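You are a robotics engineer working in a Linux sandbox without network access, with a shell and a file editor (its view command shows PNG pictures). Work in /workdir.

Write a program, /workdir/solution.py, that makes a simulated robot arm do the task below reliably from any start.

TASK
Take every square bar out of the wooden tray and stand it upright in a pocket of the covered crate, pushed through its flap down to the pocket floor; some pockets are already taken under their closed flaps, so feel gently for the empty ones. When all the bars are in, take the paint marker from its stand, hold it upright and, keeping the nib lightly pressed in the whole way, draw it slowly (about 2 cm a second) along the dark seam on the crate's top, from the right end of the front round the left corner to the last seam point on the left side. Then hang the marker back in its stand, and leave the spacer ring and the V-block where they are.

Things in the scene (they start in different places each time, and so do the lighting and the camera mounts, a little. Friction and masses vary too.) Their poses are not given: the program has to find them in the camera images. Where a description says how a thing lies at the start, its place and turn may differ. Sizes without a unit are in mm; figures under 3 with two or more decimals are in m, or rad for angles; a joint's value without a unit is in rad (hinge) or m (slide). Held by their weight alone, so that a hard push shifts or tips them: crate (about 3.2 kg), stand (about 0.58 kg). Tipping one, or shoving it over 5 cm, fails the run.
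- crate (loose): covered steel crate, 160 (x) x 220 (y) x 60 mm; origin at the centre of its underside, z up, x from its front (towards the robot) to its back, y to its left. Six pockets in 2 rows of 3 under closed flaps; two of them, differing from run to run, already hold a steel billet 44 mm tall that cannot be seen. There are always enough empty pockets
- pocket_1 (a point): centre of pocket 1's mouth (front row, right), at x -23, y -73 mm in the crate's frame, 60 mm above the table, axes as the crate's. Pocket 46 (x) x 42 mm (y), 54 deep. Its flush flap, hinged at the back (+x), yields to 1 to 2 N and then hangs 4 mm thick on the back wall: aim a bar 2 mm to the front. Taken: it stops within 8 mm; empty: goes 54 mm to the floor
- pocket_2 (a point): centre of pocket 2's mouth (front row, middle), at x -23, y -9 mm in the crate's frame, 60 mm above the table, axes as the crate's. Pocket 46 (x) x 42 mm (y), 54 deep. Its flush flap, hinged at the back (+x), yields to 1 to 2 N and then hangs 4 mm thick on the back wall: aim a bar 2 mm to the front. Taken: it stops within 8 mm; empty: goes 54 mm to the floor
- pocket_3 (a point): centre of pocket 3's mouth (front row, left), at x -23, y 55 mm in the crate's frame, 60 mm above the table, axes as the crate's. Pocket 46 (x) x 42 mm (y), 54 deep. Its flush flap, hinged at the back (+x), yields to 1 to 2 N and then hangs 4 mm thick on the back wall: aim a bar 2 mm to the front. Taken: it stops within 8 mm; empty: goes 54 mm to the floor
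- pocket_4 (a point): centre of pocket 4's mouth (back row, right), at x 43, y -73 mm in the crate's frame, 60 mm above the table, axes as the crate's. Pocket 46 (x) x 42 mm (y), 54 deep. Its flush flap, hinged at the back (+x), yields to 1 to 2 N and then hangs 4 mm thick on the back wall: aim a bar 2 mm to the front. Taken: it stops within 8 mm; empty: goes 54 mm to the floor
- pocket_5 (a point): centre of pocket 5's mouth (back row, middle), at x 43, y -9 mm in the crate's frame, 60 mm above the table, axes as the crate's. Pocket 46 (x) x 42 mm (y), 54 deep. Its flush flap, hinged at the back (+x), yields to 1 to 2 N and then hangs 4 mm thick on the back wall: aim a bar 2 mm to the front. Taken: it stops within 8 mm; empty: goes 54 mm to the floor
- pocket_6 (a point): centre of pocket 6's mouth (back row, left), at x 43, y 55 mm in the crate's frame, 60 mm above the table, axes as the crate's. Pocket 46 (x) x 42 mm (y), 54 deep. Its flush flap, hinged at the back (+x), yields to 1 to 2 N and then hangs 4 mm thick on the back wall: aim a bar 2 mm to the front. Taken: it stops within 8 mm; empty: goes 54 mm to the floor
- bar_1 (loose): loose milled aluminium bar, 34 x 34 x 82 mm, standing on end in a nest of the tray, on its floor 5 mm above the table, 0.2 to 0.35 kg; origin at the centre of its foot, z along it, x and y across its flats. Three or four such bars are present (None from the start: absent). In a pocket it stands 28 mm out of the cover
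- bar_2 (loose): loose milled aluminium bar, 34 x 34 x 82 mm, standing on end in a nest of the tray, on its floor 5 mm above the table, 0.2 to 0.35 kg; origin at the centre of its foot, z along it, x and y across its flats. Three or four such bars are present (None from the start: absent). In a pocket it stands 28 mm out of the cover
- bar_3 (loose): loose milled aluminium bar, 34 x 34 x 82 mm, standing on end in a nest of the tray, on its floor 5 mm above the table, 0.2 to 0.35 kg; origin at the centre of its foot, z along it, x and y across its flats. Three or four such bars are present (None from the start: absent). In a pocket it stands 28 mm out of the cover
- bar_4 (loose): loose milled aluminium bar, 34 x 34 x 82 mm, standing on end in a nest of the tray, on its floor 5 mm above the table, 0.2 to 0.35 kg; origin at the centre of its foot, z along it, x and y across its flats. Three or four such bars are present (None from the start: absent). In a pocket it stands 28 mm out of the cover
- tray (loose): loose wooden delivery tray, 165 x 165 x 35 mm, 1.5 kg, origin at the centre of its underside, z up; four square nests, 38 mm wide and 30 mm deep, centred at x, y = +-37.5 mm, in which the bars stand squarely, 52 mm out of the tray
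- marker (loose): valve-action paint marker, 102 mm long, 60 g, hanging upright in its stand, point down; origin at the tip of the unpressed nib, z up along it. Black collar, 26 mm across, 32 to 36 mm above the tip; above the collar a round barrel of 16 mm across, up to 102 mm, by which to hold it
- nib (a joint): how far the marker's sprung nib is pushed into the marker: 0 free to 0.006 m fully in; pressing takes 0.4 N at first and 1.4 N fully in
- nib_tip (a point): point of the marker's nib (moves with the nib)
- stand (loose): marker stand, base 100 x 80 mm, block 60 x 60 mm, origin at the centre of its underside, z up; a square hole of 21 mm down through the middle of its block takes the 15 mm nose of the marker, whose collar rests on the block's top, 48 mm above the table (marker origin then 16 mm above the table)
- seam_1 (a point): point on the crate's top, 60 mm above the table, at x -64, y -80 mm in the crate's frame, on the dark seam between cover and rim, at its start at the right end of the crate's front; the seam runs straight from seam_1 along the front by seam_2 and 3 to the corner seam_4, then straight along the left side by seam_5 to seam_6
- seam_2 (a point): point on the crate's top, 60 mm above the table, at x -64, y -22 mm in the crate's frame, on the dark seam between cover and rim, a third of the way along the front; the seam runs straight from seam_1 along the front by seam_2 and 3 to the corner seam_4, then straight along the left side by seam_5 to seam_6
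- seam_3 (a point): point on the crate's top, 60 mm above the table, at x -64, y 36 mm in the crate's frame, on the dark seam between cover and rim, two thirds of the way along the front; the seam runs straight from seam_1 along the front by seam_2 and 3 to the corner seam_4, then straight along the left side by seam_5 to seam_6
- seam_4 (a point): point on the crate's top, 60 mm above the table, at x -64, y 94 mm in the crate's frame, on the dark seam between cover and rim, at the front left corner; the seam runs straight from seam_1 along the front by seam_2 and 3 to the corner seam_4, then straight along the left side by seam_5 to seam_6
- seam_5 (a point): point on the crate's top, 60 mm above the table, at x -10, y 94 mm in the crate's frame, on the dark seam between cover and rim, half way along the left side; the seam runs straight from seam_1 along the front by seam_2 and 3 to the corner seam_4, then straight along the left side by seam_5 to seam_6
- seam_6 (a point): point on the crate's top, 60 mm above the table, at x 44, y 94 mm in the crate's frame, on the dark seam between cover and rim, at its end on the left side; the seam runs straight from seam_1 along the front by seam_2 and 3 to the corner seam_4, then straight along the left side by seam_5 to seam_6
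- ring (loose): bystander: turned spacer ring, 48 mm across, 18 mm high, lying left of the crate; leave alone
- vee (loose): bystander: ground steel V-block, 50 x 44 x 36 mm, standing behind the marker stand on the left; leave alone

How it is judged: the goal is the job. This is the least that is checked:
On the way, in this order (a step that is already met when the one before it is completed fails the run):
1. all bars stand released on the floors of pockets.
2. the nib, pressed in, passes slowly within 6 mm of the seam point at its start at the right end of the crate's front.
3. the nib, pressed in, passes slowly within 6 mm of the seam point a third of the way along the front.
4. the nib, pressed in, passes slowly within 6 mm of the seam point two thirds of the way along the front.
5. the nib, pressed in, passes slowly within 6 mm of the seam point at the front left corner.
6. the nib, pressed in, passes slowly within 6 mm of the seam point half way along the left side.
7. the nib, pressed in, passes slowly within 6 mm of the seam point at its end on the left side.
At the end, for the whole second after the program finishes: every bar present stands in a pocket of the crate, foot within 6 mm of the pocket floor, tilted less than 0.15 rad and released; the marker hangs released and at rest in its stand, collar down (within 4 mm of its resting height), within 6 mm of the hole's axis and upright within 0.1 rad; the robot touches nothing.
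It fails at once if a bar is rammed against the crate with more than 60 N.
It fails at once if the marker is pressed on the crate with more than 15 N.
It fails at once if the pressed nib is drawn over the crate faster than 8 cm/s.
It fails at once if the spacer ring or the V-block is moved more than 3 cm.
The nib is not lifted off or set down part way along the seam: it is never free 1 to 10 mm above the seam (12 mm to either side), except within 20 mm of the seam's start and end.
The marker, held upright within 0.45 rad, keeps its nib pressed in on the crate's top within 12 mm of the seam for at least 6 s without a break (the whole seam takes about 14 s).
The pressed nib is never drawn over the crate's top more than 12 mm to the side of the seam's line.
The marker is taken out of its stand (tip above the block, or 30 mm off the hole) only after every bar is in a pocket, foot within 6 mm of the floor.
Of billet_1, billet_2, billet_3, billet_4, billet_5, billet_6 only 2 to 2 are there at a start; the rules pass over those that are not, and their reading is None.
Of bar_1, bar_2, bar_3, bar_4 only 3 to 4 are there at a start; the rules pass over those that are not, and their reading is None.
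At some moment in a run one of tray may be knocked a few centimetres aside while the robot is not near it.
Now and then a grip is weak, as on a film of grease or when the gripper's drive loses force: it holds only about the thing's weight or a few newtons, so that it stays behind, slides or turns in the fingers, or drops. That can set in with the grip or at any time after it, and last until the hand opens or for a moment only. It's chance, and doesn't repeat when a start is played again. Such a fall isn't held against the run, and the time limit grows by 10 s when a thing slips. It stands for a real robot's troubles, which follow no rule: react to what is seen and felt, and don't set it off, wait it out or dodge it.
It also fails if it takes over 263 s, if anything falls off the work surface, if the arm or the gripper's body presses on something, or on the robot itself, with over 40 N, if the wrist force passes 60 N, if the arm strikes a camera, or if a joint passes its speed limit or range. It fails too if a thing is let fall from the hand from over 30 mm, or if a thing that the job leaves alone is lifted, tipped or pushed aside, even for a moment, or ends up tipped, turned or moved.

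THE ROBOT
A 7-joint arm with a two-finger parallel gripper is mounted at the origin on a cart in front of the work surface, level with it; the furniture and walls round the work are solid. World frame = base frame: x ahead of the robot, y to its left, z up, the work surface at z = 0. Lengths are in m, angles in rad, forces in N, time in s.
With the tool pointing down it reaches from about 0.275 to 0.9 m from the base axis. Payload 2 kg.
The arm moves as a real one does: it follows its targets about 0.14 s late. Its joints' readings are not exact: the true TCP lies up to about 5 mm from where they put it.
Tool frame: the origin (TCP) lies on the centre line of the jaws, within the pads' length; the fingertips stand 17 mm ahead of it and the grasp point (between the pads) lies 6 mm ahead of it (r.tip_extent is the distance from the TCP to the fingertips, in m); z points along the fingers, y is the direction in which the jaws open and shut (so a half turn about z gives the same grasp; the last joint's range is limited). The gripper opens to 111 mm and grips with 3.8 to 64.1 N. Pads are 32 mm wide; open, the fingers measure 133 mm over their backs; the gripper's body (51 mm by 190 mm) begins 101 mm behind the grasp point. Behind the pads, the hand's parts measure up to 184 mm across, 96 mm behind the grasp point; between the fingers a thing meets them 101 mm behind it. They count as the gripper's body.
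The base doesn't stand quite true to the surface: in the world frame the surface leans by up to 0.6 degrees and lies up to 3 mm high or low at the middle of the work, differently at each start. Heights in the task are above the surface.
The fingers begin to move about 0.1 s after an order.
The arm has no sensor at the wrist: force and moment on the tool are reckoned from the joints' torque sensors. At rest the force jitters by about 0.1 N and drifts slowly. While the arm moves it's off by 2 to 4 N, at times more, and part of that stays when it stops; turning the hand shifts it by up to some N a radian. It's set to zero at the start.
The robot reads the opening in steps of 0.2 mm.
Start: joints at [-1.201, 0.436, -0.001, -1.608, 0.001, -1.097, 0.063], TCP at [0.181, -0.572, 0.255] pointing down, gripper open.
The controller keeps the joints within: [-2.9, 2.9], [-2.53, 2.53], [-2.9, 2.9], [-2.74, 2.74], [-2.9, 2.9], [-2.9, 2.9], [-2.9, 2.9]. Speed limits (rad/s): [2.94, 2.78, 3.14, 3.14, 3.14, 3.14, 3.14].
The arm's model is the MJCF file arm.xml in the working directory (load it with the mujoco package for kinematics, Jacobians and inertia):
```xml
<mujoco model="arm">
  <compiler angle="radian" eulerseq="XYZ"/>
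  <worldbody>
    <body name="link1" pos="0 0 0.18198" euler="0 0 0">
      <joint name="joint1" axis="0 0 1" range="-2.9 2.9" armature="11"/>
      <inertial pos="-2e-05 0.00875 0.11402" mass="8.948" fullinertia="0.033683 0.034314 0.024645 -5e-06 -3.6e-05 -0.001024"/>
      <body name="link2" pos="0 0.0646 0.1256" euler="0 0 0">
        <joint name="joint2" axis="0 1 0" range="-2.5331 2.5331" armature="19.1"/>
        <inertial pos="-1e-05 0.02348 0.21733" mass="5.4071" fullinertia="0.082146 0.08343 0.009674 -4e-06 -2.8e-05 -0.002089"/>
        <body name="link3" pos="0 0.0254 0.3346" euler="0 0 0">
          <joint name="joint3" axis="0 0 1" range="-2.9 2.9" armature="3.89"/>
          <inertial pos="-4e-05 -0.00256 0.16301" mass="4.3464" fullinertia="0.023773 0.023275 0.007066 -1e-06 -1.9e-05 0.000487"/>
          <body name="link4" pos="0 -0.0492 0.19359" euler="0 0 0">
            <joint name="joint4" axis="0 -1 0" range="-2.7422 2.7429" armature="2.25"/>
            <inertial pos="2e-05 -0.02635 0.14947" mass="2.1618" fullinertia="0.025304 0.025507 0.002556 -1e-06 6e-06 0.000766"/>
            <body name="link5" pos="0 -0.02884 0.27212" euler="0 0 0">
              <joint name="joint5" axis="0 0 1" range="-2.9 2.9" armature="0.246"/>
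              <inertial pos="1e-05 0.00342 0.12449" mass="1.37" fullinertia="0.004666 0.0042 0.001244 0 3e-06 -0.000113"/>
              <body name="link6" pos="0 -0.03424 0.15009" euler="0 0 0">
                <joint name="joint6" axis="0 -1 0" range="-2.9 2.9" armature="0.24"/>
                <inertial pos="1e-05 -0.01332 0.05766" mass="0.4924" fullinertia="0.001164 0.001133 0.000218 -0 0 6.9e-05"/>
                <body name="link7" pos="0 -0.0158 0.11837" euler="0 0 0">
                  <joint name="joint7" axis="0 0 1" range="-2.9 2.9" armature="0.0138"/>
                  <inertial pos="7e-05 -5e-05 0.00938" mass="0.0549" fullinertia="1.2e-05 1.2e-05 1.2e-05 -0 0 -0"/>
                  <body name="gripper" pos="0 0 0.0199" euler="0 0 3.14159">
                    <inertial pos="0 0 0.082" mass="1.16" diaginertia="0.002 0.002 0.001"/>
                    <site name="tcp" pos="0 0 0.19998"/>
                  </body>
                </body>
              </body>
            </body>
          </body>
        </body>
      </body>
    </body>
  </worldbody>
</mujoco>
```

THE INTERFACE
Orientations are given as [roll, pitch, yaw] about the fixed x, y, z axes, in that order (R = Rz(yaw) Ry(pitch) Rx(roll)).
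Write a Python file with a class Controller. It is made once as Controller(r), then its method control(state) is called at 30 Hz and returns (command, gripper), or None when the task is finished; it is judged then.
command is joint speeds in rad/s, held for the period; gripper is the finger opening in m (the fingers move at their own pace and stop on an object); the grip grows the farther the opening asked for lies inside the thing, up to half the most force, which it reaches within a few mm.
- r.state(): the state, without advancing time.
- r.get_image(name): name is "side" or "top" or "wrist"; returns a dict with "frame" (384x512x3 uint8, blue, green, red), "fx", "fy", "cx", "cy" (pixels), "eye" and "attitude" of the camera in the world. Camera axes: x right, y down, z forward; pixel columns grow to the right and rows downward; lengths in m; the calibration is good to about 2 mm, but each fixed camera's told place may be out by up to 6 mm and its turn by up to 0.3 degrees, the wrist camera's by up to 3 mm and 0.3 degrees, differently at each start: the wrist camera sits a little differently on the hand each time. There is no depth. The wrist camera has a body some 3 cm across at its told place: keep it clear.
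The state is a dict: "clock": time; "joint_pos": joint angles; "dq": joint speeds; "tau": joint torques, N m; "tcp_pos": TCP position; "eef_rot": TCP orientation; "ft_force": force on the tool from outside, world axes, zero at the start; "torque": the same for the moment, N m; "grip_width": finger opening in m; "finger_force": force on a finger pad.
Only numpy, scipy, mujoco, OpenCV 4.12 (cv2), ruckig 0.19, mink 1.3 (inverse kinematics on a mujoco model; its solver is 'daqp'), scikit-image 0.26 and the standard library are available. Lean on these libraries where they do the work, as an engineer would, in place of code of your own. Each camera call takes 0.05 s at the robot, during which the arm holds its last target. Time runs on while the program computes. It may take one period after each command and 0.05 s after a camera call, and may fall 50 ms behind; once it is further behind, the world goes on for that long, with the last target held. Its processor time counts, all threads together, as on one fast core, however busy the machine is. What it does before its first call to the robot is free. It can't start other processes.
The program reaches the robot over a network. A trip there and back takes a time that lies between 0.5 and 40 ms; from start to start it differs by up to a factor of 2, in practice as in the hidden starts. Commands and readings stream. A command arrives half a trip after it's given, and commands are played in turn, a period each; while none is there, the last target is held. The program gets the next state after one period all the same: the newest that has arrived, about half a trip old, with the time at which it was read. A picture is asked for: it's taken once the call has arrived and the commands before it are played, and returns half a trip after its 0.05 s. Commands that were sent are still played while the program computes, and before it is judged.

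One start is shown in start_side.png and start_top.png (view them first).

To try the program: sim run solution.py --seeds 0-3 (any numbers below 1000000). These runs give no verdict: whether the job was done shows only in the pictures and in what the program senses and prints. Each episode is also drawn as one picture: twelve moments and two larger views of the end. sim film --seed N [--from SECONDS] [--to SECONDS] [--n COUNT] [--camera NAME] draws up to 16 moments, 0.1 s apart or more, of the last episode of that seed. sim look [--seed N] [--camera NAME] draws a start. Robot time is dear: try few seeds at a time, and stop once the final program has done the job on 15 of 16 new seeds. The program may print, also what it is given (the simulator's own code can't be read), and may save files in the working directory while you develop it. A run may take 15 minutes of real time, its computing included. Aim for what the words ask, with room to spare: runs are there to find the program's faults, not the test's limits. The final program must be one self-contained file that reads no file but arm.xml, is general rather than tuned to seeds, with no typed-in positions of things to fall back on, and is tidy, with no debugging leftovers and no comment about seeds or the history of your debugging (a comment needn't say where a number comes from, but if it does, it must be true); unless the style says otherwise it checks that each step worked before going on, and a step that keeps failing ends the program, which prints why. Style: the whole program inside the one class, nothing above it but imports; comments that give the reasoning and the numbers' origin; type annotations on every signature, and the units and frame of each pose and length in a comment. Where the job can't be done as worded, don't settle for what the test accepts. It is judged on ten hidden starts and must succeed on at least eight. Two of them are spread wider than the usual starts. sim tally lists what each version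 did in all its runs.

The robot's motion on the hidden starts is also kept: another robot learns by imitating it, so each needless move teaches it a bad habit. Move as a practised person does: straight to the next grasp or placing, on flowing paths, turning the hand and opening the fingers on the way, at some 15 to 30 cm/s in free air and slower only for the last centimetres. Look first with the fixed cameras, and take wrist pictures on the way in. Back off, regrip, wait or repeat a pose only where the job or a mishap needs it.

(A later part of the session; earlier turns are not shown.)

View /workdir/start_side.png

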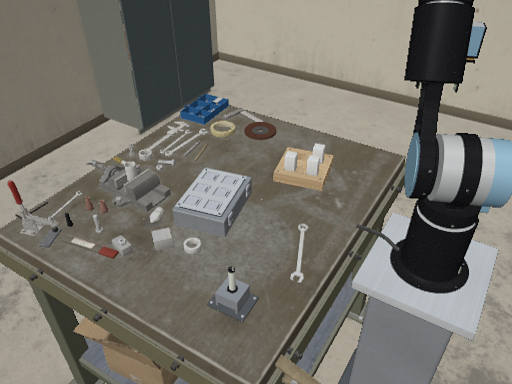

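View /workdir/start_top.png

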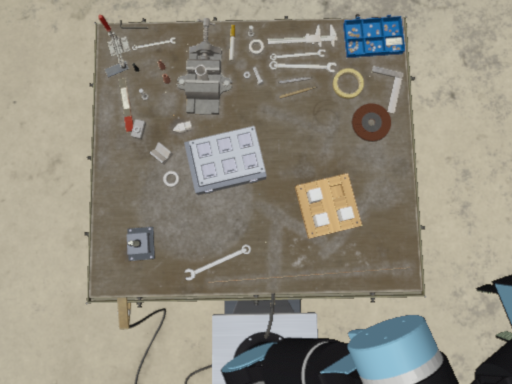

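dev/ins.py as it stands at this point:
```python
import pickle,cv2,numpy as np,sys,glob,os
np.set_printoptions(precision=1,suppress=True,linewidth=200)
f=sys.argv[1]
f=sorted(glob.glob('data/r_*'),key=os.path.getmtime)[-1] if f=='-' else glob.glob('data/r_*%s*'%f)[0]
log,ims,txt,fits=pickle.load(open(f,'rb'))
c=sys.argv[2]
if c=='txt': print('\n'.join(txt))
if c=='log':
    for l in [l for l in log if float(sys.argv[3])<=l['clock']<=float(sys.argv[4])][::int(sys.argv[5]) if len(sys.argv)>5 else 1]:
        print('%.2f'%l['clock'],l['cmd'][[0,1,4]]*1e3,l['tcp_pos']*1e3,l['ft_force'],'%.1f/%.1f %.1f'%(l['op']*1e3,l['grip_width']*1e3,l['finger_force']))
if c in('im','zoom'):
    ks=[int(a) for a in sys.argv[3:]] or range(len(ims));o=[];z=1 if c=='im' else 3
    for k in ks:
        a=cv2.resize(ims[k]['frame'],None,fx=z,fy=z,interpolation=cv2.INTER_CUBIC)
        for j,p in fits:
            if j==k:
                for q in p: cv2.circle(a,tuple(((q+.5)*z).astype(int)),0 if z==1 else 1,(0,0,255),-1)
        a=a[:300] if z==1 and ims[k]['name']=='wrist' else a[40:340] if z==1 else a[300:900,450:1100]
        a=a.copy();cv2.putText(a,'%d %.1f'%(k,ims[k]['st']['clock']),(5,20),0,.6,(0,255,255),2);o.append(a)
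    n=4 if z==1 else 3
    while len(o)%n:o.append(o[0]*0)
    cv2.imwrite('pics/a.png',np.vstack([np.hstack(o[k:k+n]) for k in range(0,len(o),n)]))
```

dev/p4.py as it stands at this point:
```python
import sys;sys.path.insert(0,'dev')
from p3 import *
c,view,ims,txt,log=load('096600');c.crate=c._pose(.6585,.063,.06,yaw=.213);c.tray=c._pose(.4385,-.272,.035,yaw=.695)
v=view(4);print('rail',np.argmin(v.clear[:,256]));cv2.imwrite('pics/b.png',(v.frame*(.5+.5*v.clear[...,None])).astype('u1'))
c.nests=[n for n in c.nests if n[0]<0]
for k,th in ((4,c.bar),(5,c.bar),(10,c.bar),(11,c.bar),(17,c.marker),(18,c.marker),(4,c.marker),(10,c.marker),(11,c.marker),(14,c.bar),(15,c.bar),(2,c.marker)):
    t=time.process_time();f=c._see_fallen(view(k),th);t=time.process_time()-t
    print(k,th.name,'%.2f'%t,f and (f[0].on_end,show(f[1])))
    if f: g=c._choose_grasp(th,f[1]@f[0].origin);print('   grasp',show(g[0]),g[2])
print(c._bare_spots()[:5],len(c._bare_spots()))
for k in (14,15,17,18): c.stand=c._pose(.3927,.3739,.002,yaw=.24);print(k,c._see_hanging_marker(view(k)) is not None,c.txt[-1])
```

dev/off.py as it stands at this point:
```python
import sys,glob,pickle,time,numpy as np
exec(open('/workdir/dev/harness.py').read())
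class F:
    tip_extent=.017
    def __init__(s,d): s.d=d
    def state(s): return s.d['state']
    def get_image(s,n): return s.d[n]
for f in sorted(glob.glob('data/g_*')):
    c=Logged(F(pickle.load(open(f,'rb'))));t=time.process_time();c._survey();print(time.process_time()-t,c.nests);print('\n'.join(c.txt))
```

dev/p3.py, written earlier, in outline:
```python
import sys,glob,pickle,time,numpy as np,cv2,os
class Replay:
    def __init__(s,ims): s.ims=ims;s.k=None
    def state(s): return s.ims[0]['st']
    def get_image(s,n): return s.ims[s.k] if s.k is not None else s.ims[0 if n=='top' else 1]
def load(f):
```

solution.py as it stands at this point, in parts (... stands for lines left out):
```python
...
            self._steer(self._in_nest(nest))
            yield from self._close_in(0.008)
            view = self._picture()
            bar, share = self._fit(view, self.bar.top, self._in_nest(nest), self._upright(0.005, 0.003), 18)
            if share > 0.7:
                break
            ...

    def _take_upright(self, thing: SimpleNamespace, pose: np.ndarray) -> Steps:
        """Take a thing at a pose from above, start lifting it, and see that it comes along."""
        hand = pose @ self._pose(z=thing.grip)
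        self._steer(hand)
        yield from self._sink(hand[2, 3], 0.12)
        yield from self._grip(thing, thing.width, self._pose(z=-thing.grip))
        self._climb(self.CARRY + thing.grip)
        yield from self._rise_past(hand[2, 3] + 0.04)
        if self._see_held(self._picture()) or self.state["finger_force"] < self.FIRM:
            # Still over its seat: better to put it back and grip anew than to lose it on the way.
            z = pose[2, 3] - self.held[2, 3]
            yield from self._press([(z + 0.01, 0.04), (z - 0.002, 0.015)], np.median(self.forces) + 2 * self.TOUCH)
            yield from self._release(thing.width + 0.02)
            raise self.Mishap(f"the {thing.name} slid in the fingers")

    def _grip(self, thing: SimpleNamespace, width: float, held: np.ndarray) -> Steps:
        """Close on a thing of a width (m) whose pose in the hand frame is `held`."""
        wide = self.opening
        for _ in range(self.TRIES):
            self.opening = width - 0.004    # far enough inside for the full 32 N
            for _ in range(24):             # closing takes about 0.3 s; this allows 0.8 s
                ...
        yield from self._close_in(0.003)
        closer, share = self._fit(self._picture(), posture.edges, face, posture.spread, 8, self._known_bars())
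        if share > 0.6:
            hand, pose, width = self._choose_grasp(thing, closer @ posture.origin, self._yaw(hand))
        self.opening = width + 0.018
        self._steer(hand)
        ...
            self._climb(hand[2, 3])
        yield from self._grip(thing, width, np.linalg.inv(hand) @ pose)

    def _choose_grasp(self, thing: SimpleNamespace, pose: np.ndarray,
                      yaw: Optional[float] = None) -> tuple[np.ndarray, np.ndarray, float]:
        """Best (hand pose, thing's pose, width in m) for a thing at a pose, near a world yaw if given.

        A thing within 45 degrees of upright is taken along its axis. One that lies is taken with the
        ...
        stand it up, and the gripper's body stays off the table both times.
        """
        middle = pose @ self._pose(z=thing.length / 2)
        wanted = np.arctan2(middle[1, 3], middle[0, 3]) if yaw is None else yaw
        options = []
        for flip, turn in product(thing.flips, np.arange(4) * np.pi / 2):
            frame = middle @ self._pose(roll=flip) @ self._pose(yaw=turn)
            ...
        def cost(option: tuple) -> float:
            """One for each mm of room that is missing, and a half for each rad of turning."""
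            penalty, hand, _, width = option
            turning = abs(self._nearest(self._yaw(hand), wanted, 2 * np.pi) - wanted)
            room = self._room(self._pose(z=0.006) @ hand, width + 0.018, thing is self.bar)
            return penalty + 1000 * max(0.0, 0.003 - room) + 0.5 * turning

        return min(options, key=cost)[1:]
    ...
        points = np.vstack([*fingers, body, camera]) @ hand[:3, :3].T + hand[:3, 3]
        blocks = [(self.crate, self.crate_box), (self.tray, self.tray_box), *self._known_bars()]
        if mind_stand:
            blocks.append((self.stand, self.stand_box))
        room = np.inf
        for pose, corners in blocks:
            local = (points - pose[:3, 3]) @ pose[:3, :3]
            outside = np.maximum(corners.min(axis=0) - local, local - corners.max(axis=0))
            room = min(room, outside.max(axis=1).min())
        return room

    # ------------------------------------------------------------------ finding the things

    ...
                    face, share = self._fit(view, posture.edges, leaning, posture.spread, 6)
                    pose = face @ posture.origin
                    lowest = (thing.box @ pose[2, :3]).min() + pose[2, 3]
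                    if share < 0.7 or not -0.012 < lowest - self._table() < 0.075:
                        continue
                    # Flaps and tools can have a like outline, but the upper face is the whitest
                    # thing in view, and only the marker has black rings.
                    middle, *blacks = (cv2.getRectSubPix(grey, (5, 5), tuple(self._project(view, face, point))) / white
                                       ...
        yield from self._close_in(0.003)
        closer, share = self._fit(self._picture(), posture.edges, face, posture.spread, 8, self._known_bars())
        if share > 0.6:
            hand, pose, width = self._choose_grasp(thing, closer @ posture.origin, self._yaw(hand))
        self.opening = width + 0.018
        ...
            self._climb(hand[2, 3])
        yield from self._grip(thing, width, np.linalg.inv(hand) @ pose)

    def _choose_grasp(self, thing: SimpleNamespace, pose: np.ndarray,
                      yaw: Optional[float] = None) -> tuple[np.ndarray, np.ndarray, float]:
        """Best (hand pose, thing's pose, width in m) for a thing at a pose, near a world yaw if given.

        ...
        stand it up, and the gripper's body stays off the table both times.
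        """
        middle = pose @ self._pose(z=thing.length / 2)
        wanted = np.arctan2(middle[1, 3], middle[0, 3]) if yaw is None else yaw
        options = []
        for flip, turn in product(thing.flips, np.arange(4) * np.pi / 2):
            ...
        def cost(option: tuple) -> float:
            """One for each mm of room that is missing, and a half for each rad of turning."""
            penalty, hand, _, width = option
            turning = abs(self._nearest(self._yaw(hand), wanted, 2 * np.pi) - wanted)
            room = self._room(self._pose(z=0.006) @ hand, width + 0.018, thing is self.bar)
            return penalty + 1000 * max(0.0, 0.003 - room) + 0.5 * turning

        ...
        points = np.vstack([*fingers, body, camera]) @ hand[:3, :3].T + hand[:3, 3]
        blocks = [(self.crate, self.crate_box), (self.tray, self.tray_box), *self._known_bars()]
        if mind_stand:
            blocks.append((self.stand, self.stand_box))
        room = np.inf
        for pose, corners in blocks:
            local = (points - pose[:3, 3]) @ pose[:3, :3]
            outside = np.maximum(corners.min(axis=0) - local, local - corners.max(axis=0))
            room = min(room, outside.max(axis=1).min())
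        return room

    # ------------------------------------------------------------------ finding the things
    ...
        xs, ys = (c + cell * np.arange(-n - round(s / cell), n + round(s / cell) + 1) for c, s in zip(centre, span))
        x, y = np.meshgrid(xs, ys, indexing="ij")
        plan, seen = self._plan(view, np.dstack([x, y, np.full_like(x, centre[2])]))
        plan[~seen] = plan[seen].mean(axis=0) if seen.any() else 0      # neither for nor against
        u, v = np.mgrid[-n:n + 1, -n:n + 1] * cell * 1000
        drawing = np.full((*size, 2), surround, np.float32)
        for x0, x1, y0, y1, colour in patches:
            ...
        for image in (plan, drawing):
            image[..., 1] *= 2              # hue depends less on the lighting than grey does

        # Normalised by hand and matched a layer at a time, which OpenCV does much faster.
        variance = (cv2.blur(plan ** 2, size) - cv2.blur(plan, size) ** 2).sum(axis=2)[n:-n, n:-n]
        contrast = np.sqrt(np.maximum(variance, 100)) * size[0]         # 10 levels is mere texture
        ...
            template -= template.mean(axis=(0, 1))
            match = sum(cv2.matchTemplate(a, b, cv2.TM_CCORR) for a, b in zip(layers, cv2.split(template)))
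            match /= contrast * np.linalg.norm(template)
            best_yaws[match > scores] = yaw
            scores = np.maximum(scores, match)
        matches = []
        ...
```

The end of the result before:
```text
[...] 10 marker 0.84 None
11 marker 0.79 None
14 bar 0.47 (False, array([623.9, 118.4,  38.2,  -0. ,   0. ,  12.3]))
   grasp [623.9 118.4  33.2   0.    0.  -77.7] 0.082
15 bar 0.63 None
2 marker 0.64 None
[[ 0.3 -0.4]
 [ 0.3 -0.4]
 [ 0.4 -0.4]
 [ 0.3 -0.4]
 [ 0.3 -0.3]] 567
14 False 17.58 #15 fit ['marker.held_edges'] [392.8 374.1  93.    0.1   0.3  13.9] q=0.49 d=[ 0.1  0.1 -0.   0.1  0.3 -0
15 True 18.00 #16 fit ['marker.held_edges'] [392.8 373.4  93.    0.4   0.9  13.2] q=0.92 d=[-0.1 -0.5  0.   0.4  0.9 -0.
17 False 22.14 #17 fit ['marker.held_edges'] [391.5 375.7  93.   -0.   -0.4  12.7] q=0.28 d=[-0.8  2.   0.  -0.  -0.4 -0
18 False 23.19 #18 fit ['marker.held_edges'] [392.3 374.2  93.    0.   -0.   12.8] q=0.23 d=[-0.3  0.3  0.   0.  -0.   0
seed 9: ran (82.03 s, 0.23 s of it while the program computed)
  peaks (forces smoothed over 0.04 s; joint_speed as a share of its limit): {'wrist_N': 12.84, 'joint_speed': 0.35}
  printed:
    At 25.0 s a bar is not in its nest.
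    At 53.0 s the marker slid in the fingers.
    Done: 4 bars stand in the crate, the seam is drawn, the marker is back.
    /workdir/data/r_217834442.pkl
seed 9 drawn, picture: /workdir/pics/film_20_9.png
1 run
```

```bash
cd /workdir; python dev/ins.py - txt | awk '$1>22 && $1<60' | cut -c1-170; python dev/ins.py - im 19 20 21 22 23 24 25 26 36 37 38 39 40 41 42 43; python dev/ins.py - log 51.5 53.2 2
```

View /workdir/pics/a.png

```text
22.38 #16 press [90.2 85.2 77.2] -> 81.6
22.54 #17 fit ['bar.top'] [651.8 111.7   3.7  -0.    0.1   7.7] q=0.96 d=[-0.8 -0.5 -0.3 -0.   0.2  0.4] hand [ -1.7  -0.5 -77.6  -0.    0.    0.4]
24.52 #18 search ['tray_look'] 0.51 [ 561.  -207.5   35.6    0.     0.    21.7]
24.98 #19 fit ['bar.top'] [ 602.3 -231.5    6.4    0.    -0.    26.1] q=0.46 d=[-8.1 -0.   0.7  0.  -0.   4.4] hand [  -0.7    0.9 -119.4   -0.1   -0.1    3.1]
24.98 #19 search ['tray_look'] 0.50 [ 558.  -210.5   35.6    0.     0.    25.7]
24.98 #20 fit ['bar.top'] [ 612.2 -226.8    6.2   -0.     0.    25.1] q=0.46 d=[ 2.9  0.6  0.6 -0.   0.   3.4] hand [   6.     0.5 -117.9   -0.1   -0.1    2.7]
24.98 #20 search ['tray_look'] 0.47 [ 564.  -207.5   35.6    0.     0.    25.7]
25.98 #21 search [] 0.64 [ 770.7 -379.5   81.7    0.     0.    30. ]
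25.98 #21 fit [] [ 594.  -235.3   88.5    0.3   -0.3   25.8] q=1.00 d=[-2.5  1.1  6.9  0.3 -0.3  5.8] hand [ -18.8   -1.4 -101.3    0.3   -0.3    4.4]
25.98 #21 search [] 0.74 [ 719.7 -310.5  116.7    0.     0.    10. ]
25.98 #21 search [] 0.54 [ 647.7 -391.5  141.7    0.     0.    10. ]
25.98 #21 search [] 0.72 [599.7  37.5  33.7   0.    0.    8. ]
25.98 #21 search [] 0.55 [ 578.7 -241.5   68.7    0.     0.    24. ]
25.98 #21 fit [] [ 575.9 -244.4   80.5   -1.   -19.7   26.5] q=0.83 d=[-3.  -1.5  2.6 -0.   3.2  2.3] hand [ -38.9   -3.3 -109.3   -1.   -19.7    5.1]
25.98 #21 fit [] [ 576.4 -242.9   99.7   -1.2   36.3   23.1] q=0.71 d=[-10.4  -0.3   7.3  -0.6  -6.6  -0.8] hand [-37.9  -2.  -90.1  -1.2  36.3   1.7]
25.98 #21 search [] 0.61 [ 659.7 -427.5   93.7    0.     0.     0. ]
25.98 #21 fit [] [644.6   2.3  94.3  -0.   -0.2   7.5] q=0.71 d=[ 0.   0.8  0.6 -0.  -0.2 -0.5] hand [114.9 201.5 -95.5  -0.   -0.2 -13.9]
27.89 #22 fit [] [ 594.5 -235.9   90.1   -0.4   -0.    25.7] q=1.00 d=[ 0.2 -0.7  1.5 -0.8  0.2 -0. ] hand [  0.7  -2.8 -97.2  -0.6  -0.1  86.4]
30.77 #22 press [92.1 85.1] -> None
32.67 #23 fit ['bar.held_edges'] [632.7 -59.2 183.8  -0.    0.1 -20. ] q=1.00 d=[-1.1  0.2 -3.2  0.   0.3 -0. ] hand [-1.1  0.2 -3.2  0.   0.3 -0. ]
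32.67 #23 fit ['crate_edges'] [611.4 116.4  60.2   0.1   0.    7.6] q=0.97 d=[ 0.9  0.1  0.5 -0.1 -0.   0.2] hand [ -81.4  158.  -126.5    0.2    0.1   27.6]
33.26 #24 fit ['bar.held_edges'] [658.9  48.4 182.6   0.   -0.2   6.7] q=0.91 d=[ 0.   0.  -0.2  0.  -0.2  0. ] hand [-1.   0.2 -3.4  0.   0.1  0. ]
33.26 #24 fit ['crate_edges'] [611.2 116.4  59.8   0.4  -0.1   7.4] q=0.99 d=[-0.2 -0.  -0.4  0.3 -0.1 -0.2] hand [ -40.9   73.3 -126.1    0.4    0.2    0.7]
35.17 #24 press [129.7] -> None
35.17 #25 fit ['bar.held_edges'] [661.1  49.1 127.3  -0.   -0.1   7.4] q=0.82 d=[ 0.  -0.   0.2  0.  -0.1 -0. ] hand [-1.   0.2 -3.2  0.  -0.1  0. ]
36.73 #25 press [92.5 87.5 79.5] -> 85.1
36.89 #26 fit ['bar.top'] [657.1  48.6   3.9  -0.    0.1   7.3] q=0.94 d=[-4.4  0.1 -0.9 -0.   0.2 -0.1] hand [ -6.1   0.2 -80.5  -0.    0.3  -0.1]
38.85 #27 search ['tray_look'] 0.70 [ 543.  -219.5   35.6    0.     0.    25.7]
39.40 #28 fit ['bar.top'] [ 525.7 -269.6    5.8    0.     0.    25.7] q=1.00 d=[ 0.1 -0.2  0.1  0.   0.   0. ] hand [  -6.4   -4.  -118.4   -0.1   -0.1    0.8]
40.62 #29 fit ['bar.held_edges'] [ 523.6 -268.5   96.6    0.3   -0.3   25.7] q=0.89 d=[ 0.1  0.3  0.6  0.  -0.5  0. ] hand [ 0.1  0.3  0.6  0.  -0.5  0. ]
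41.90 #30 fit ['bar.held_edges'] [571.3 -68.9 189.4  -0.    0.   13.8] q=0.98 d=[-0.2 -0.1 -0.3 -0.   0.5 -0. ] hand [-0.   0.2  0.3 -0.  -0.  -0. ]
41.90 #30 fit ['crate_edges'] [612.4 115.8  61.4   0.1   0.2   7.3] q=0.91 d=[ 1.2 -0.7  1.6 -0.3  0.2 -0.1] hand [  84.2  169.6 -127.6    0.1    0.1   -6.5]
42.48 #31 fit ['bar.held_edges'] [595.2  38.7 188.8   0.   -0.3   8.2] q=0.90 d=[ 0.   0.1  0.1 -0.  -0.2 -0. ] hand [ 0.   0.2  0.4 -0.  -0.2 -0. ]
42.48 #31 fit ['crate_edges'] [611.2 116.   60.5   0.3   0.2   7.4] q=0.95 d=[-1.2  0.4 -0.9  0.2 -0.   0. ] hand [  26.5   74.4 -128.     0.3    0.3   -0.8]
44.40 #31 press [126.8] -> None
44.40 #32 fit ['bar.held_edges'] [595.6  40.4 127.9   0.   -0.1   7.4] q=0.83 d=[-0.1 -0.  -0.2  0.  -0.1  0. ] hand [-0.   0.2  0.1 -0.  -0.3  0. ]
46.09 #32 press [90.  85.  77.2] -> 81.4
46.26 #33 fit ['bar.top'] [594.9  39.4   4.2  -0.   -0.    7.4] q=0.98 d=[-1.2 -0.6 -0.3 -0.   0.1  0. ] hand [ -1.5  -0.4 -76.8   0.   -0.1   0. ]
47.77 #34 fit ['stand_edges'] [520.2 360.8   1.1   0.    0.  -18.4] q=0.89 d=[-3.4  3.9  1.1  0.   0.   1.6] hand [ -13.8  123.3 -176.1   -0.1    0.1  -25.9]
48.36 #35 fit ['stand_edges'] [518.7 360.6  -0.7   0.    0.  -18.5] q=0.90 d=[-1.3 -0.7 -1.9  0.   0.  -0.1] hand [  -3.1    7.4 -155.6    0.2   -0.1  -26.1]
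48.36 #35 fit ['marker.held_edges'] [518.7 360.4  90.3   0.1   0.8   7.5] q=0.92 d=[-0.1 -0.3  0.   0.1  0.8 -0. ] hand [ -3.3   7.  -64.6   0.2   0.7   0. ]
49.84 #36 fit ['marker.held_edges'] [517.2 359.6 109.5  -0.2   0.6   7.4] q=0.85 d=[ 0.8  0.1  0.1 -0.   0.4  0. ] hand [ 0.8  0.1  0.1 -0.   0.4  0. ]
52.79 #36 press [100.3  88.3] -> None
54.12 #37 fit ['marker.held_edges'] [518.9 361.2  90.3   0.2   0.7   7.4] q=0.97 d=[ 0.2  0.6  0.   0.2  0.7 -0. ] hand [  1.7   0.9 -99.2   0.2   0.7   0. ]
54.12 #38 fit ['stand_edges'] [518.7 360.5  -0.9   0.    0.  -18.4] q=0.97 d=[ 0.  -0.2 -0.2  0.   0.   0.1] hand [   1.6    0.3 -190.3    0.1   -0.   -25.8]
54.12 #39 fit ['stand_edges'] [518.7 360.5  -1.    0.    0.  -18.4] q=0.97 d=[-0.  -0.  -0.1  0.   0.  -0. ] hand [   1.5    0.2 -190.4    0.1   -0.   -25.8]
54.12 #39 fit ['marker.held_edges'] [519.  361.2  90.    0.2   1.    7.4] q=0.95 d=[ 0.4  0.7  0.   0.2  1.  -0. ] hand [  1.8   0.8 -99.4   0.2   0.9   0. ]
55.95 #40 fit ['marker.held_edges'] [517.  360.4 103.3  -0.2   0.6   7.4] q=0.79 d=[ 0.8  0.2 -0.   0.   0.4 -0. ] hand [ 0.8  0.2 -0.   0.   0.4 -0. ]
57.80 #41 fit ['marker.held_edges'] [556.7  32.  184.9  -0.    0.5   7. ] q=0.97 d=[ 0.7  0.1 -0.3 -0.   0.4  0. ] hand [ 0.7  0.1 -0.3 -0.   0.4  0. ]
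57.80 #41 fit ['crate_edges'] [611.1 115.1  60.8   0.3   0.2   7.4] q=0.93 d=[-0.2 -0.8  0.4 -0.  -0.   0. ] hand [  65.    76.  -124.2    0.3    0.1    0.4]
51.52 [517.7 360.4 106.3] [517.7 360.4 112.9] [-1.5  1.5 -1.4] 12.0/15.5 14.7
51.59 [517.7 360.4 103.6] [517.7 360.3 110.2] [-2.   1.6 -1. ] 12.0/15.5 14.7
51.66 [517.7 360.4 101.1] [517.7 360.3 107.6] [-1.6  1.6 -1. ] 12.0/15.5 14.7
51.73 [517.7 360.4 100. ] [517.7 360.3 104.9] [-1.6  1.2 -1.1] 12.0/15.5 14.7
51.79 [517.7 360.4  99. ] [517.6 360.3 102.4] [-2.4  1.8 -1. ] 12.0/15.5 14.7
51.86 [517.7 360.4  98. ] [517.5 360.2 100.4] [-2.2  1.8 -1.4] 12.0/15.5 14.7
51.92 [517.7 360.4  97. ] [517.5 360.2  99.2] [-2.1  1.6 -1. ] 12.0/15.5 14.7
51.99 [517.7 360.4  96. ] [517.7 360.3  98.4] [-2.   1.5 -1. ] 12.0/15.5 14.7
52.06 [517.7 360.4  95. ] [517.8 360.4  97.6] [-1.8  1.5 -0.7] 12.0/15.5 14.7
52.12 [517.7 360.4  94. ] [517.8 360.4  96.7] [-1.9  1.2 -0.7] 12.0/15.5 14.7
52.19 [517.7 360.4  93. ] [517.8 360.4  95.7] [-1.7  1.4 -1. ] 12.0/15.5 14.7
52.26 [517.7 360.4  92. ] [517.7 360.4  94.6] [-1.8  1.4 -0.9] 12.0/15.5 14.7
52.33 [517.7 360.4  91. ] [517.7 360.3  93.5] [-1.9  1.2 -0.8] 12.0/15.5 14.7
52.39 [517.7 360.4  90. ] [517.7 360.4  92.5] [-1.4  1.4 -0.9] 12.0/15.5 14.7
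52.46 [517.7 360.4  89. ] [517.7 360.3  91.4] [-1.6  1.6 -1.1] 12.0/15.5 14.7
52.52 [517.7 360.4  88.3] [517.7 360.3  90.4] [-1.4  1.4 -1.4] 12.0/15.5 14.7
52.59 [517.7 360.4  88.3] [517.8 360.2  89.5] [-1.1  0.8  0.9] 12.0/15.5 14.7
52.66 [517.7 360.4  88.3] [517.7 360.3  88.8] [-1.3  1.   1.1] 12.0/15.5 14.7
52.73 [517.7 360.4  88.3] [517.7 360.3  88.4] [-1.5  0.9  0.9] 12.0/15.5 14.7
52.79 [517.7 360.4  88.3] [517.7 360.3  88.4] [-1.4  1.   1.1] 36.0/15.5 14.7
52.86 [517.7 360.4  88.3] [517.7 360.3  88.3] [-1.5  1.   0.9] 36.0/15.5 14.7
52.92 [517.7 360.4  88.3] [517.7 360.3  88.3] [-1.6  1.5 -0.6] 36.0/18.9 0.0
52.99 [517.7 360.4  88.3] [517.8 360.3  88.3] [-1.5  1.4 -0.5] 36.0/30.7 0.0
53.06 [517.7 360.4  88.9] [517.7 360.3  88.2] [-1.5  1.4 -0.4] 36.0/34.8 0.0
53.12 [517.7 360.4  92.9] [517.7 360.3  88.2] [-1.5  1.4 -0.6] 36.0/35.6 0.0
53.19 [517.7 360.4 102.2] [517.6 360.3  88.2] [-1.2  1.6 -1. ] 36.0/35.8 0.0
```

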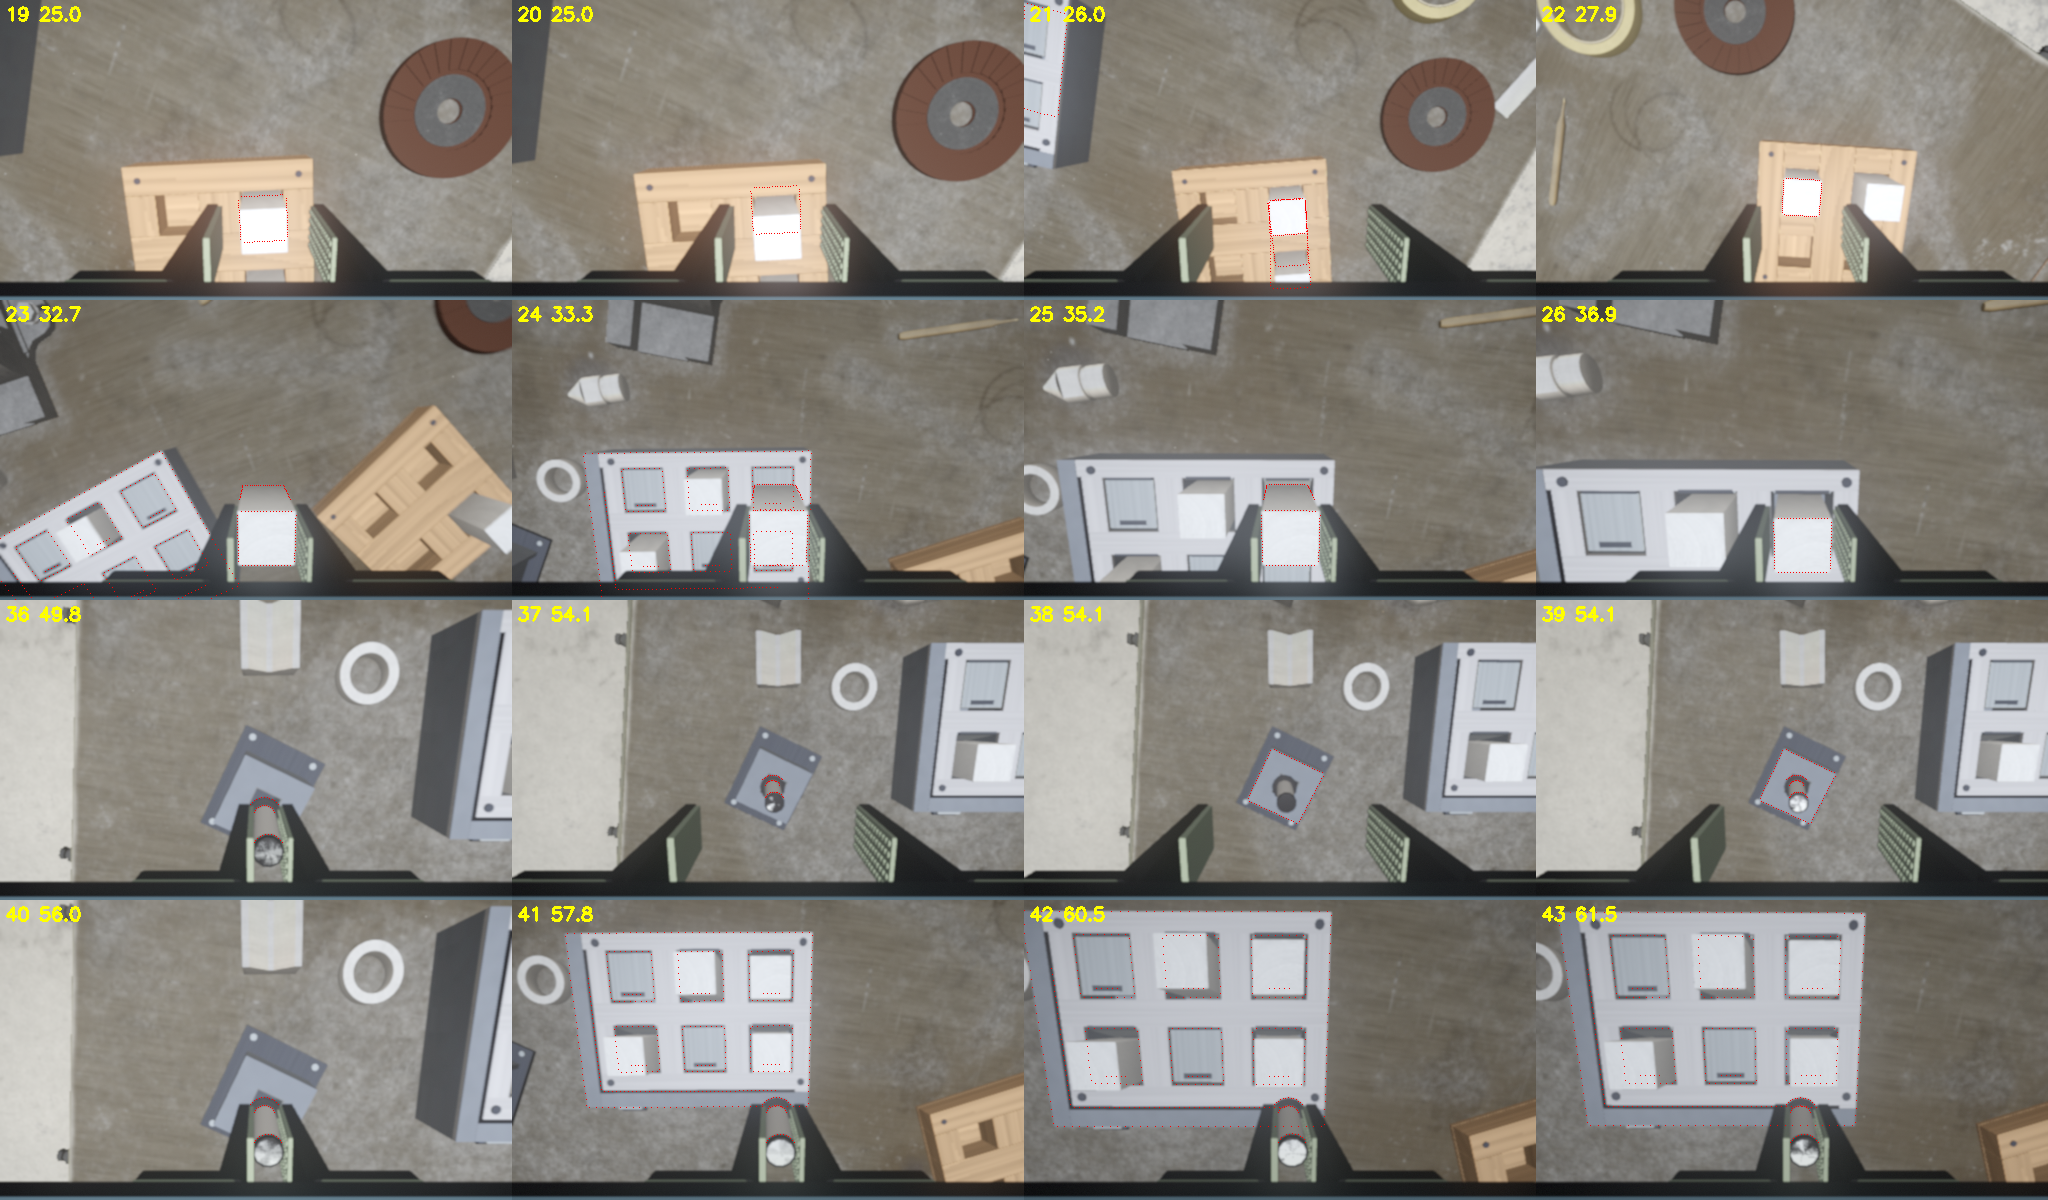

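```bash
cd /workdir; python - <<'E'
s=open('/workdir/solution.py').read()
s=s.replace("""        plan[~seen] = plan[seen].mean(axis=0) if seen.any() else 0      # neither for nor against
""","")
a=s.index("        # Normalised by hand and");b=s.index("            best_yaws[match > scores] = yaw")
s=s[:a]+'''        # Normalised correlation over the seen cells only, so that a half-hidden thing matches where
        # it is. OpenCV masks only templates, and is much faster on one layer at a time.
        def correlate(image: np.ndarray, kernel: np.ndarray) -> np.ndarray:
            return cv2.matchTemplate(image, kernel, cv2.TM_CCORR) / kernel.size

        mask = seen.astype(np.float32)
        layers = [(layer - layer.mean()) * mask for layer in cv2.split(plan)]
        share = np.maximum(cv2.blur(mask, size)[n:-n, n:-n], 0.05)
        means = [cv2.blur(layer, size)[n:-n, n:-n] / share for layer in layers]
        variance = sum(cv2.blur(layer ** 2, size)[n:-n, n:-n] / share - mean ** 2 for layer, mean in zip(layers, means))
        scores, best_yaws = np.full_like(share, -1), np.zeros_like(share)
        for yaw in yaws:
            turn = cv2.getRotationMatrix2D((n, n), np.degrees(yaw), 1)
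            template = cv2.warpAffine(drawing, turn, size, borderMode=cv2.BORDER_REPLICATE)
            template -= template.mean(axis=(0, 1))
            covariance, spread = 0, (template ** 2).sum(axis=2).mean()
            if not seen.all():
                spread = correlate(mask, (template ** 2).sum(axis=2)) / share
            for layer, mean, kernel in zip(layers, means, cv2.split(template)):
                offset = 0 if seen.all() else correlate(mask, kernel) / share
                covariance += correlate(layer, kernel) / share - mean * offset
                spread -= offset ** 2
            # Contrasts under 10 levels are mere texture, and a glimpse counts for less than a full view.
            match = covariance / np.sqrt(np.maximum(variance, 100) * np.maximum(spread, 100)) * share ** 0.25
'''+s[b:]
s=s.replace("self._upright(0.005, 0.003), 18)","self._upright(0.005, 0.003), 24)")
a=s.index("        hand = pose @ self._pose(z=thing.grip)\n");b=s.index("    def _grip(")
s=s[:a]+'''        hand = pose @ self._pose(z=thing.grip)
        self._steer(hand)
        for _ in range(self.TRIES):
            yield from self._sink(hand[2, 3], 0.12)
            yield from self._grip(thing, thing.width, self._pose(z=-thing.grip))
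            self._climb(self.CARRY + thing.grip)
            yield from self._rise_past(hand[2, 3] + 0.04)
            if not self._see_held(self._picture()) and self.state["finger_force"] > self.FIRM:
                return
            # Still over its seat: better to put it back and grip anew than to lose it on the way.
            print(f"At {self.state['clock']:.1f} s the grip on the {thing.name} gives way.")
            z = pose[2, 3] - self.held[2, 3]
            yield from self._press([(z + 0.012, 0.04), (z - 0.001, 0.02)], np.median(self.forces) + 2 * self.TOUCH)
            yield from self._release(thing.width + 0.02)
        raise RuntimeError(f"the {thing.name} keeps sliding in the fingers")

'''+s[b:]
s=s.replace("""        wanted = np.arctan2(middle[1, 3], middle[0, 3]) if yaw is None else yaw
""","""        outward = np.arctan2(middle[1, 3], middle[0, 3])
""").replace("""            turning = abs(self._nearest(self._yaw(hand), wanted, 2 * np.pi) - wanted)
""","""            heading = self._nearest(self._yaw(hand), outward, 2 * np.pi)
            if abs(heading - outward) > 2.4:    # too near the last joint's limit of 2.9 rad
                return np.inf
""").replace("+ 0.5 * turning","+ 0.5 * abs(heading - self.across.goal.target_position[2])")
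s=s.replace("""    def _choose_grasp(self, thing: SimpleNamespace, pose: np.ndarray,
                      yaw: Optional[float] = None) -> tuple[np.ndarray, np.ndarray, float]:
        \"\"\"Best (hand pose, thing's pose, width in m) for a thing at a pose, near a world yaw if given.""","""    def _choose_grasp(self, thing: SimpleNamespace, pose: np.ndarray) -> tuple[np.ndarray, np.ndarray, float]:
        \"\"\"The best (hand pose, thing's pose, width in m) for gripping a thing at a pose.""")
s=s.replace("closer @ posture.origin, self._yaw(hand))","closer @ posture.origin)")
s=s.replace("""                    if share < 0.7 or not -0.012 < lowest - self._table() < 0.075:
                        continue
""","""                    sunk = self._distance(face[None, :3, 3], [(self.crate, self.crate_box), (self.tray, self.tray_box)])
                    if share < 0.7 or sunk < 0 or not -0.012 < lowest - self._table() < 0.075:
                        continue
""").replace("sunk = self._d","room = self._d").replace("or sunk < 0","or room < 0")
s=s.replace("""            blocks.append((self.stand, self.stand_box))
        room = np.inf
""","""            blocks.append((self.stand, self.stand_box))
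        return self._distance(points, blocks)

    @staticmethod
    def _distance(points: np.ndarray, blocks: Sequence[tuple]) -> float:
        \"\"\"Least distance (m, negative inside) from points (m, world frame) to blocks of (pose, corners).\"\"\"
        room = np.inf
""")
open('/workdir/solution.py','w').write(s)
E
python dev/p4.py | cut -c1-120 | grep -v grasp|head -13; python dev/off.py | grep -v fit
cat > dev/p6.py <<'E'
import sys;sys.path.insert(0,'dev')
from p3 import *
import re
# tray search on every saved approach picture, against the tray pose given by the following bar fit
for f in '625642 624622 622741 627547 721437 725808 731215 728155 834442'.split():
    c,view,ims,txt,log=load(f);o=[]
    for t in txt[5:]:
        if 'tray_look' in t:
            k=int(t.split('#')[1].split()[0]);v=view(k);t0=time.process_time()
            s,T=c._search(v,c.tray_look,c.tray[:3,3],(.075,.075),c._yaw(c.tray)+np.radians(np.arange(-20,21,4)),.003)[0]
            o.append('%.2f %s'%(s,show(T)[[0,1,5]]))
    print(f,'%.3f'%(time.process_time()-t0),' '.join(o))
E
python dev/p6.py
cat > dev/p7.py <<'E'
import sys;sys.path.insert(0,'dev')
from p3 import *
import mujoco
rng=np.random.default_rng(0);bad=0
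for it in range(60):
    c,*_=load('096600') if it==0 else (c,)
    if it==0: q0=c.arm.q.copy()
    c.arm.update(q0);c.across=c._planner([.18,-.572,-1.265,0.],[.9,.9,4,3],[6,6,25,20]);c.upward=c._planner([.255],[1.2],[12])
    E=0;Q=[];Z=[]
    def go(x,y,z,p,yaw):
        global E
        c._steer(c._pose(x,y,pitch=p,yaw=yaw));c._climb(z)
        while c.across.left>0 or c.upward.left>0:
            c._joint_speeds();d=c.arm.data;E=max(E,np.linalg.norm(d.site_xpos[0]-c._goal()[:3,3]));Q.append(c.arm.q);Z.append(d.xpos[4:8,2].min())
    r,a=rng.uniform(.38,.75),rng.uniform(-.6,.7);x,y=r*np.cos(a),r*np.sin(a);dy=rng.uniform(-2.4,2.4);sg=rng.choice([1,-1])
    go(x,y,.19,0,a);go(x,y,.12,sg*.55,a+dy);go(x,y,.025,sg*.55,a+dy);go(x,y,.18,sg*.55,a+dy)
    r2,a2=rng.uniform(.4,.66),a+rng.uniform(-.3,.3);x,y=r2*np.cos(a2),r2*np.sin(a2);ys=c._side_yaws([x,y]);yw=ys[rng.integers(4)]
    go(x,y,.18,-sg*1.047,yw);go(x,y,.05,-sg*1.047,yw);go(x,y,.19,-sg*1.047,yw);go(x,y,.19,0,yw);go(.55,0,.19,0,0)
    Q=np.array(Q)
    if E>.001 or abs(Q[-1,2])>.1 or Q[-1,5]>0 or min(Z)<.12: bad+=1;print('r %.2f dy %.1f sg %d r2 %.2f yw %.1f E %.1f'%(r,dy,sg,r2,yw-a2,E*1e3),abs(Q).max(0),'q6max %.2f'%Q[:,5].max(),Q[-1],'%.2f'%min(Z))
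print(bad)
E
python dev/p7.py
```

```text
rail 280
4 bar 1.18 (False, array([560.2, -25.6,  37.7,   0.3,   0.6, 106.2]))
5 bar 1.18 (False, array([560.8, -24.9,  41.5,   0.5,   2.1, 106.6]))
10 bar 1.17 (False, array([558.9, -23.9,  36.1,   0.2,   0.5, 106.7]))
11 bar 1.12 (False, array([559.6, -22.6,  39.1,   0.5,  -1.3, 105.9]))
17 marker 1.31 (False, array([507. , 182.4,  11.5,   0.1,   4.8, -54.9]))
18 marker 1.17 (False, array([506.7, 183.5,  12.2,   0.1,   4.8, -54.9]))
4 marker 1.22 None
10 marker 1.27 None
11 marker 1.19 None
14 bar 1.07 (False, array([624.5, 116.9,  36. ,  -0.5,   0.3,  12.2]))
15 bar 1.13 None
2 marker 1.26 None
0.44081648500000004 [(-0.0375, -0.0375), (0.0375, -0.0375), (0.0375, 0.0375)]
0.16 #1 search ['tray_look'] 0.73 [ 538. -180.   35.    0.    0.  -15.]
0.16 #1 search ['crate_look'] 0.91 [575.  50.  60.   0.   0.  -9.]
0.16 #1 search ['stand_look'] 0.83 [538. 332.  35.   0.   0. -20.]
0.4336617880000002 [(-0.0375, -0.0375), (-0.0375, 0.0375), (0.0375, -0.0375)]
0.16 #1 search ['tray_look'] 0.75 [ 430. -260.   35.    0.    0.   40.]
0.16 #1 search ['crate_look'] 0.93 [650.  70.  60.   0.   0.  15.]
0.16 #1 search ['stand_look'] 0.85 [386. 372.  35.   0.   0.  10.]
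0.5202690510000001 [(-0.0375, 0.0375), (0.0375, -0.0375), (0.0375, 0.0375)]
0.15 #1 search ['tray_look'] 0.76 [ 522. -164.   35.    0.    0.   35.]
0.15 #1 search ['crate_look'] 0.93 [525. 120.  60.   0.   0.   3.]
0.15 #1 search ['stand_look'] 0.85 [430. 356.  35.   0.   0. -20.]
0.5449613409999996 [(-0.0375, -0.0375), (-0.0375, 0.0375), (0.0375, -0.0375), (0.0375, 0.0375)]
0.15 #1 search ['tray_look'] 0.60 [ 534. -332.   35.    0.    0.  -15.]
0.15 #1 search ['crate_look'] 0.95 [540. -50.  60.   0.   0. -15.]
0.15 #1 search ['stand_look'] 0.84 [558. 308.  35.   0.   0. -20.]
0.5752560359999999 [(-0.0375, -0.0375), (-0.0375, 0.0375), (0.0375, 0.0375)]
0.15 #1 search ['tray_look'] 0.71 [ 562. -256.   35.    0.    0.   -5.]
0.15 #1 search ['crate_look'] 0.90 [595. 110.  60.   0.   0. -15.]
0.15 #1 search ['stand_look'] 0.79 [426. 356.  35.   0.   0. -20.]
0.4729273050000007 [(-0.0375, -0.0375), (-0.0375, 0.0375), (0.0375, -0.0375)]
0.15 #1 search ['tray_look'] 0.70 [ 510. -292.   35.    0.    0.   -5.]
0.15 #1 search ['crate_look'] 0.93 [655. -10.  60.   0.   0.  -9.]
0.15 #1 search ['stand_look'] 0.79 [426. 300.  35.   0.   0. -20.]
625642 0.443 0.70 [ 525. -161.   35.] 0.70 [ 525. -161.   35.] 0.70 [ 525. -161.   35.]
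624622 0.410 0.68 [ 571. -262.   -5.] 0.68 [ 571. -262.   -9.] 0.80 [ 571. -262.   -5.]
622741 0.464 0.65 [ 513. -298.   -5.] 0.72 [ 513. -298.   -5.] 0.79 [ 555. -307.   -9.]
627547 0.417 0.66 [ 513. -227.   40.] 0.73 [ 516. -206.   40.] 0.87 [ 513. -209.   40.]
721437 0.438 0.59 [ 453. -176.  -25.] 0.49 [ 453. -176.  -25.] 0.72 [ 426. -167.  -25.] 0.69 [ 429. -167.  -25.]
725808 0.414 0.60 [ 449. -352.   40.] 0.66 [ 455. -346.   40.] 0.68 [ 452. -349.   40.] 0.85 [ 464. -328.   40.]
731215 0.449 0.60 [ 546. -219.   25.] 0.62 [ 543. -219.   25.] 0.74 [ 549. -216.   25.] 0.83 [ 543. -219.   25.]
728155 0.457 0.69 [ 497. -358.   31.] 0.65 [ 497. -358.   31.] 0.82 [ 497. -358.   31.]
834442 0.454 0.61 [ 546. -219.   25.] 0.60 [ 543. -219.   25.] 0.64 [ 546. -216.   25.] 0.60 [ 546. -216.   25.] 0.59 [ 546. -216.   25.] 0.75 [ 543. -219.   25.]
r 0.62 dy -2.2 sg 1 r2 0.61 yw 1.6 E 8.4 [1.2 1.  1.  2.2 1.1 1.5 2.5] q6max -0.22 [ 0.1  0.4 -0.  -1.8  0.  -0.9  0.1] 0.16
r 0.60 dy 0.2 sg -1 r2 0.61 yw -2.0 E 10.3 [1.2 0.9 0.3 2.1 2.3 1.3 2.6] q6max -0.06 [ 0.1  0.4 -0.  -1.8  0.  -0.9  0.1] 0.16
r 0.49 dy -2.3 sg 1 r2 0.57 yw 1.6 E 34.7 [1.3 1.  1.3 2.3 1.4 1.5 2.6] q6max -0.12 [ 0.1  0.4 -0.  -1.8  0.  -0.9  0.1] 0.16
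r 0.50 dy -0.2 sg -1 r2 0.46 yw -2.0 E 22.9 [2.4 1.3 1.6 2.4 2.9 1.1 2.9] q6max 1.00 [-0.6  0.4  0.7 -1.9  2.8  1.  -2.9] 0.16
r 0.45 dy -0.6 sg -1 r2 0.56 yw 1.6 E 133.8 [1.7 1.9 2.9 2.4 2.9 2.9 2.9] q6max 2.90 [-0.6  0.4  0.7 -1.9  2.8  1.  -2.9] 0.14
r 0.53 dy 1.0 sg -1 r2 0.43 yw -2.0 E 1.0 [1.2 0.9 0.5 2.2 1.2 1.3 2.3] q6max -0.38 [ 0.1  0.4 -0.  -1.8  0.  -0.9  0.1] 0.16
r 0.44 dy 1.9 sg 1 r2 0.52 yw -2.0 E 1.1 [1.5 1.1 0.6 2.4 1.3 1.6 2.8] q6max -0.29 [ 0.1  0.4 -0.  -1.8  0.  -0.9  0.1] 0.16
r 0.39 dy 0.5 sg -1 r2 0.59 yw 1.6 E 61.2 [1.2 1.  1.5 2.7 1.9 1.4 2.9] q6max 0.02 [ 0.1  0.4 -0.  -1.8  0.  -0.9  0.1] 0.16
r 0.38 dy -2.0 sg 1 r2 0.47 yw 2.0 E 42.9 [1.4 1.  1.3 2.4 1.2 1.7 2.8] q6max -0.31 [ 0.1  0.4 -0.  -1.8  0.  -0.9  0.1] 0.16
r 0.56 dy 1.3 sg 1 r2 0.47 yw -1.6 E 15.6 [2.  1.  0.9 2.3 0.9 1.3 2.9] q6max -0.21 [ 0.1  0.4 -0.  -1.8  0.  -0.9  0.1] 0.16
Traceback (most recent call last):
  File "/workdir/dev/p7.py", line 18, in <module>
    go(x,y,.18,-sg*1.047,yw);go(x,y,.05,-sg*1.047,yw);go(x,y,.19,-sg*1.047,yw);go(x,y,.19,0,yw);go(.55,0,.19,0,0)
                             ~~^^^^^^^^^^^^^^^^^^^^^^
  File "/workdir/dev/p7.py", line 14, in go
    c._joint_speeds();d=c.arm.data;E=max(E,np.linalg.norm(d.site_xpos[0]-c._goal()[:3,3]));Q.append(c.arm.q);Z.append(d.xpos[4:8,2].min())
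    ~~~~~~~~~~~~~~~^^
  File "solution.py", line 1311, in _joint_speeds
    planner.otg.update(planner.goal, planner.out)
    ~~~~~~~~~~~~~~~~~~^^^^^^^^^^^^^^^^^^^^^^^^^^^
ruckig.RuckigError: 
[ruckig] error in step 2 in dof: 3 for t sync: 0.000000 input: 
inp.synchronization = Synchronization.Phase
inp.current_position = [0.5200136080319251, -0.2697192014371899, 1.528651159481582, -1.046999999999995]
inp.current_velocity = [0, 6.938893903907228e-18, -1.110223024625157e-16, 2.886579864025407e-15]
inp.current_acceleration = [0, 0, 0, 0]
inp.target_position = [0.5200136080319249, -0.2697192014371899, 1.528651159481582, -1.047]
inp.target_velocity = [0, 0, 0, 0]
inp.target_acceleration = [0, 0, 0, 0]
inp.max_velocity = [0.1767767149227893, 0.1767767149227893, 1.1, 0.8]
inp.max_acceleration = [0.9, 0.9, 4, 3]
inp.max_jerk = [6, 6, 25, 20]
inp.max_position = [inf, inf, inf, inf]
inp.min_position = [-inf, -inf, -inf, -inf]
```

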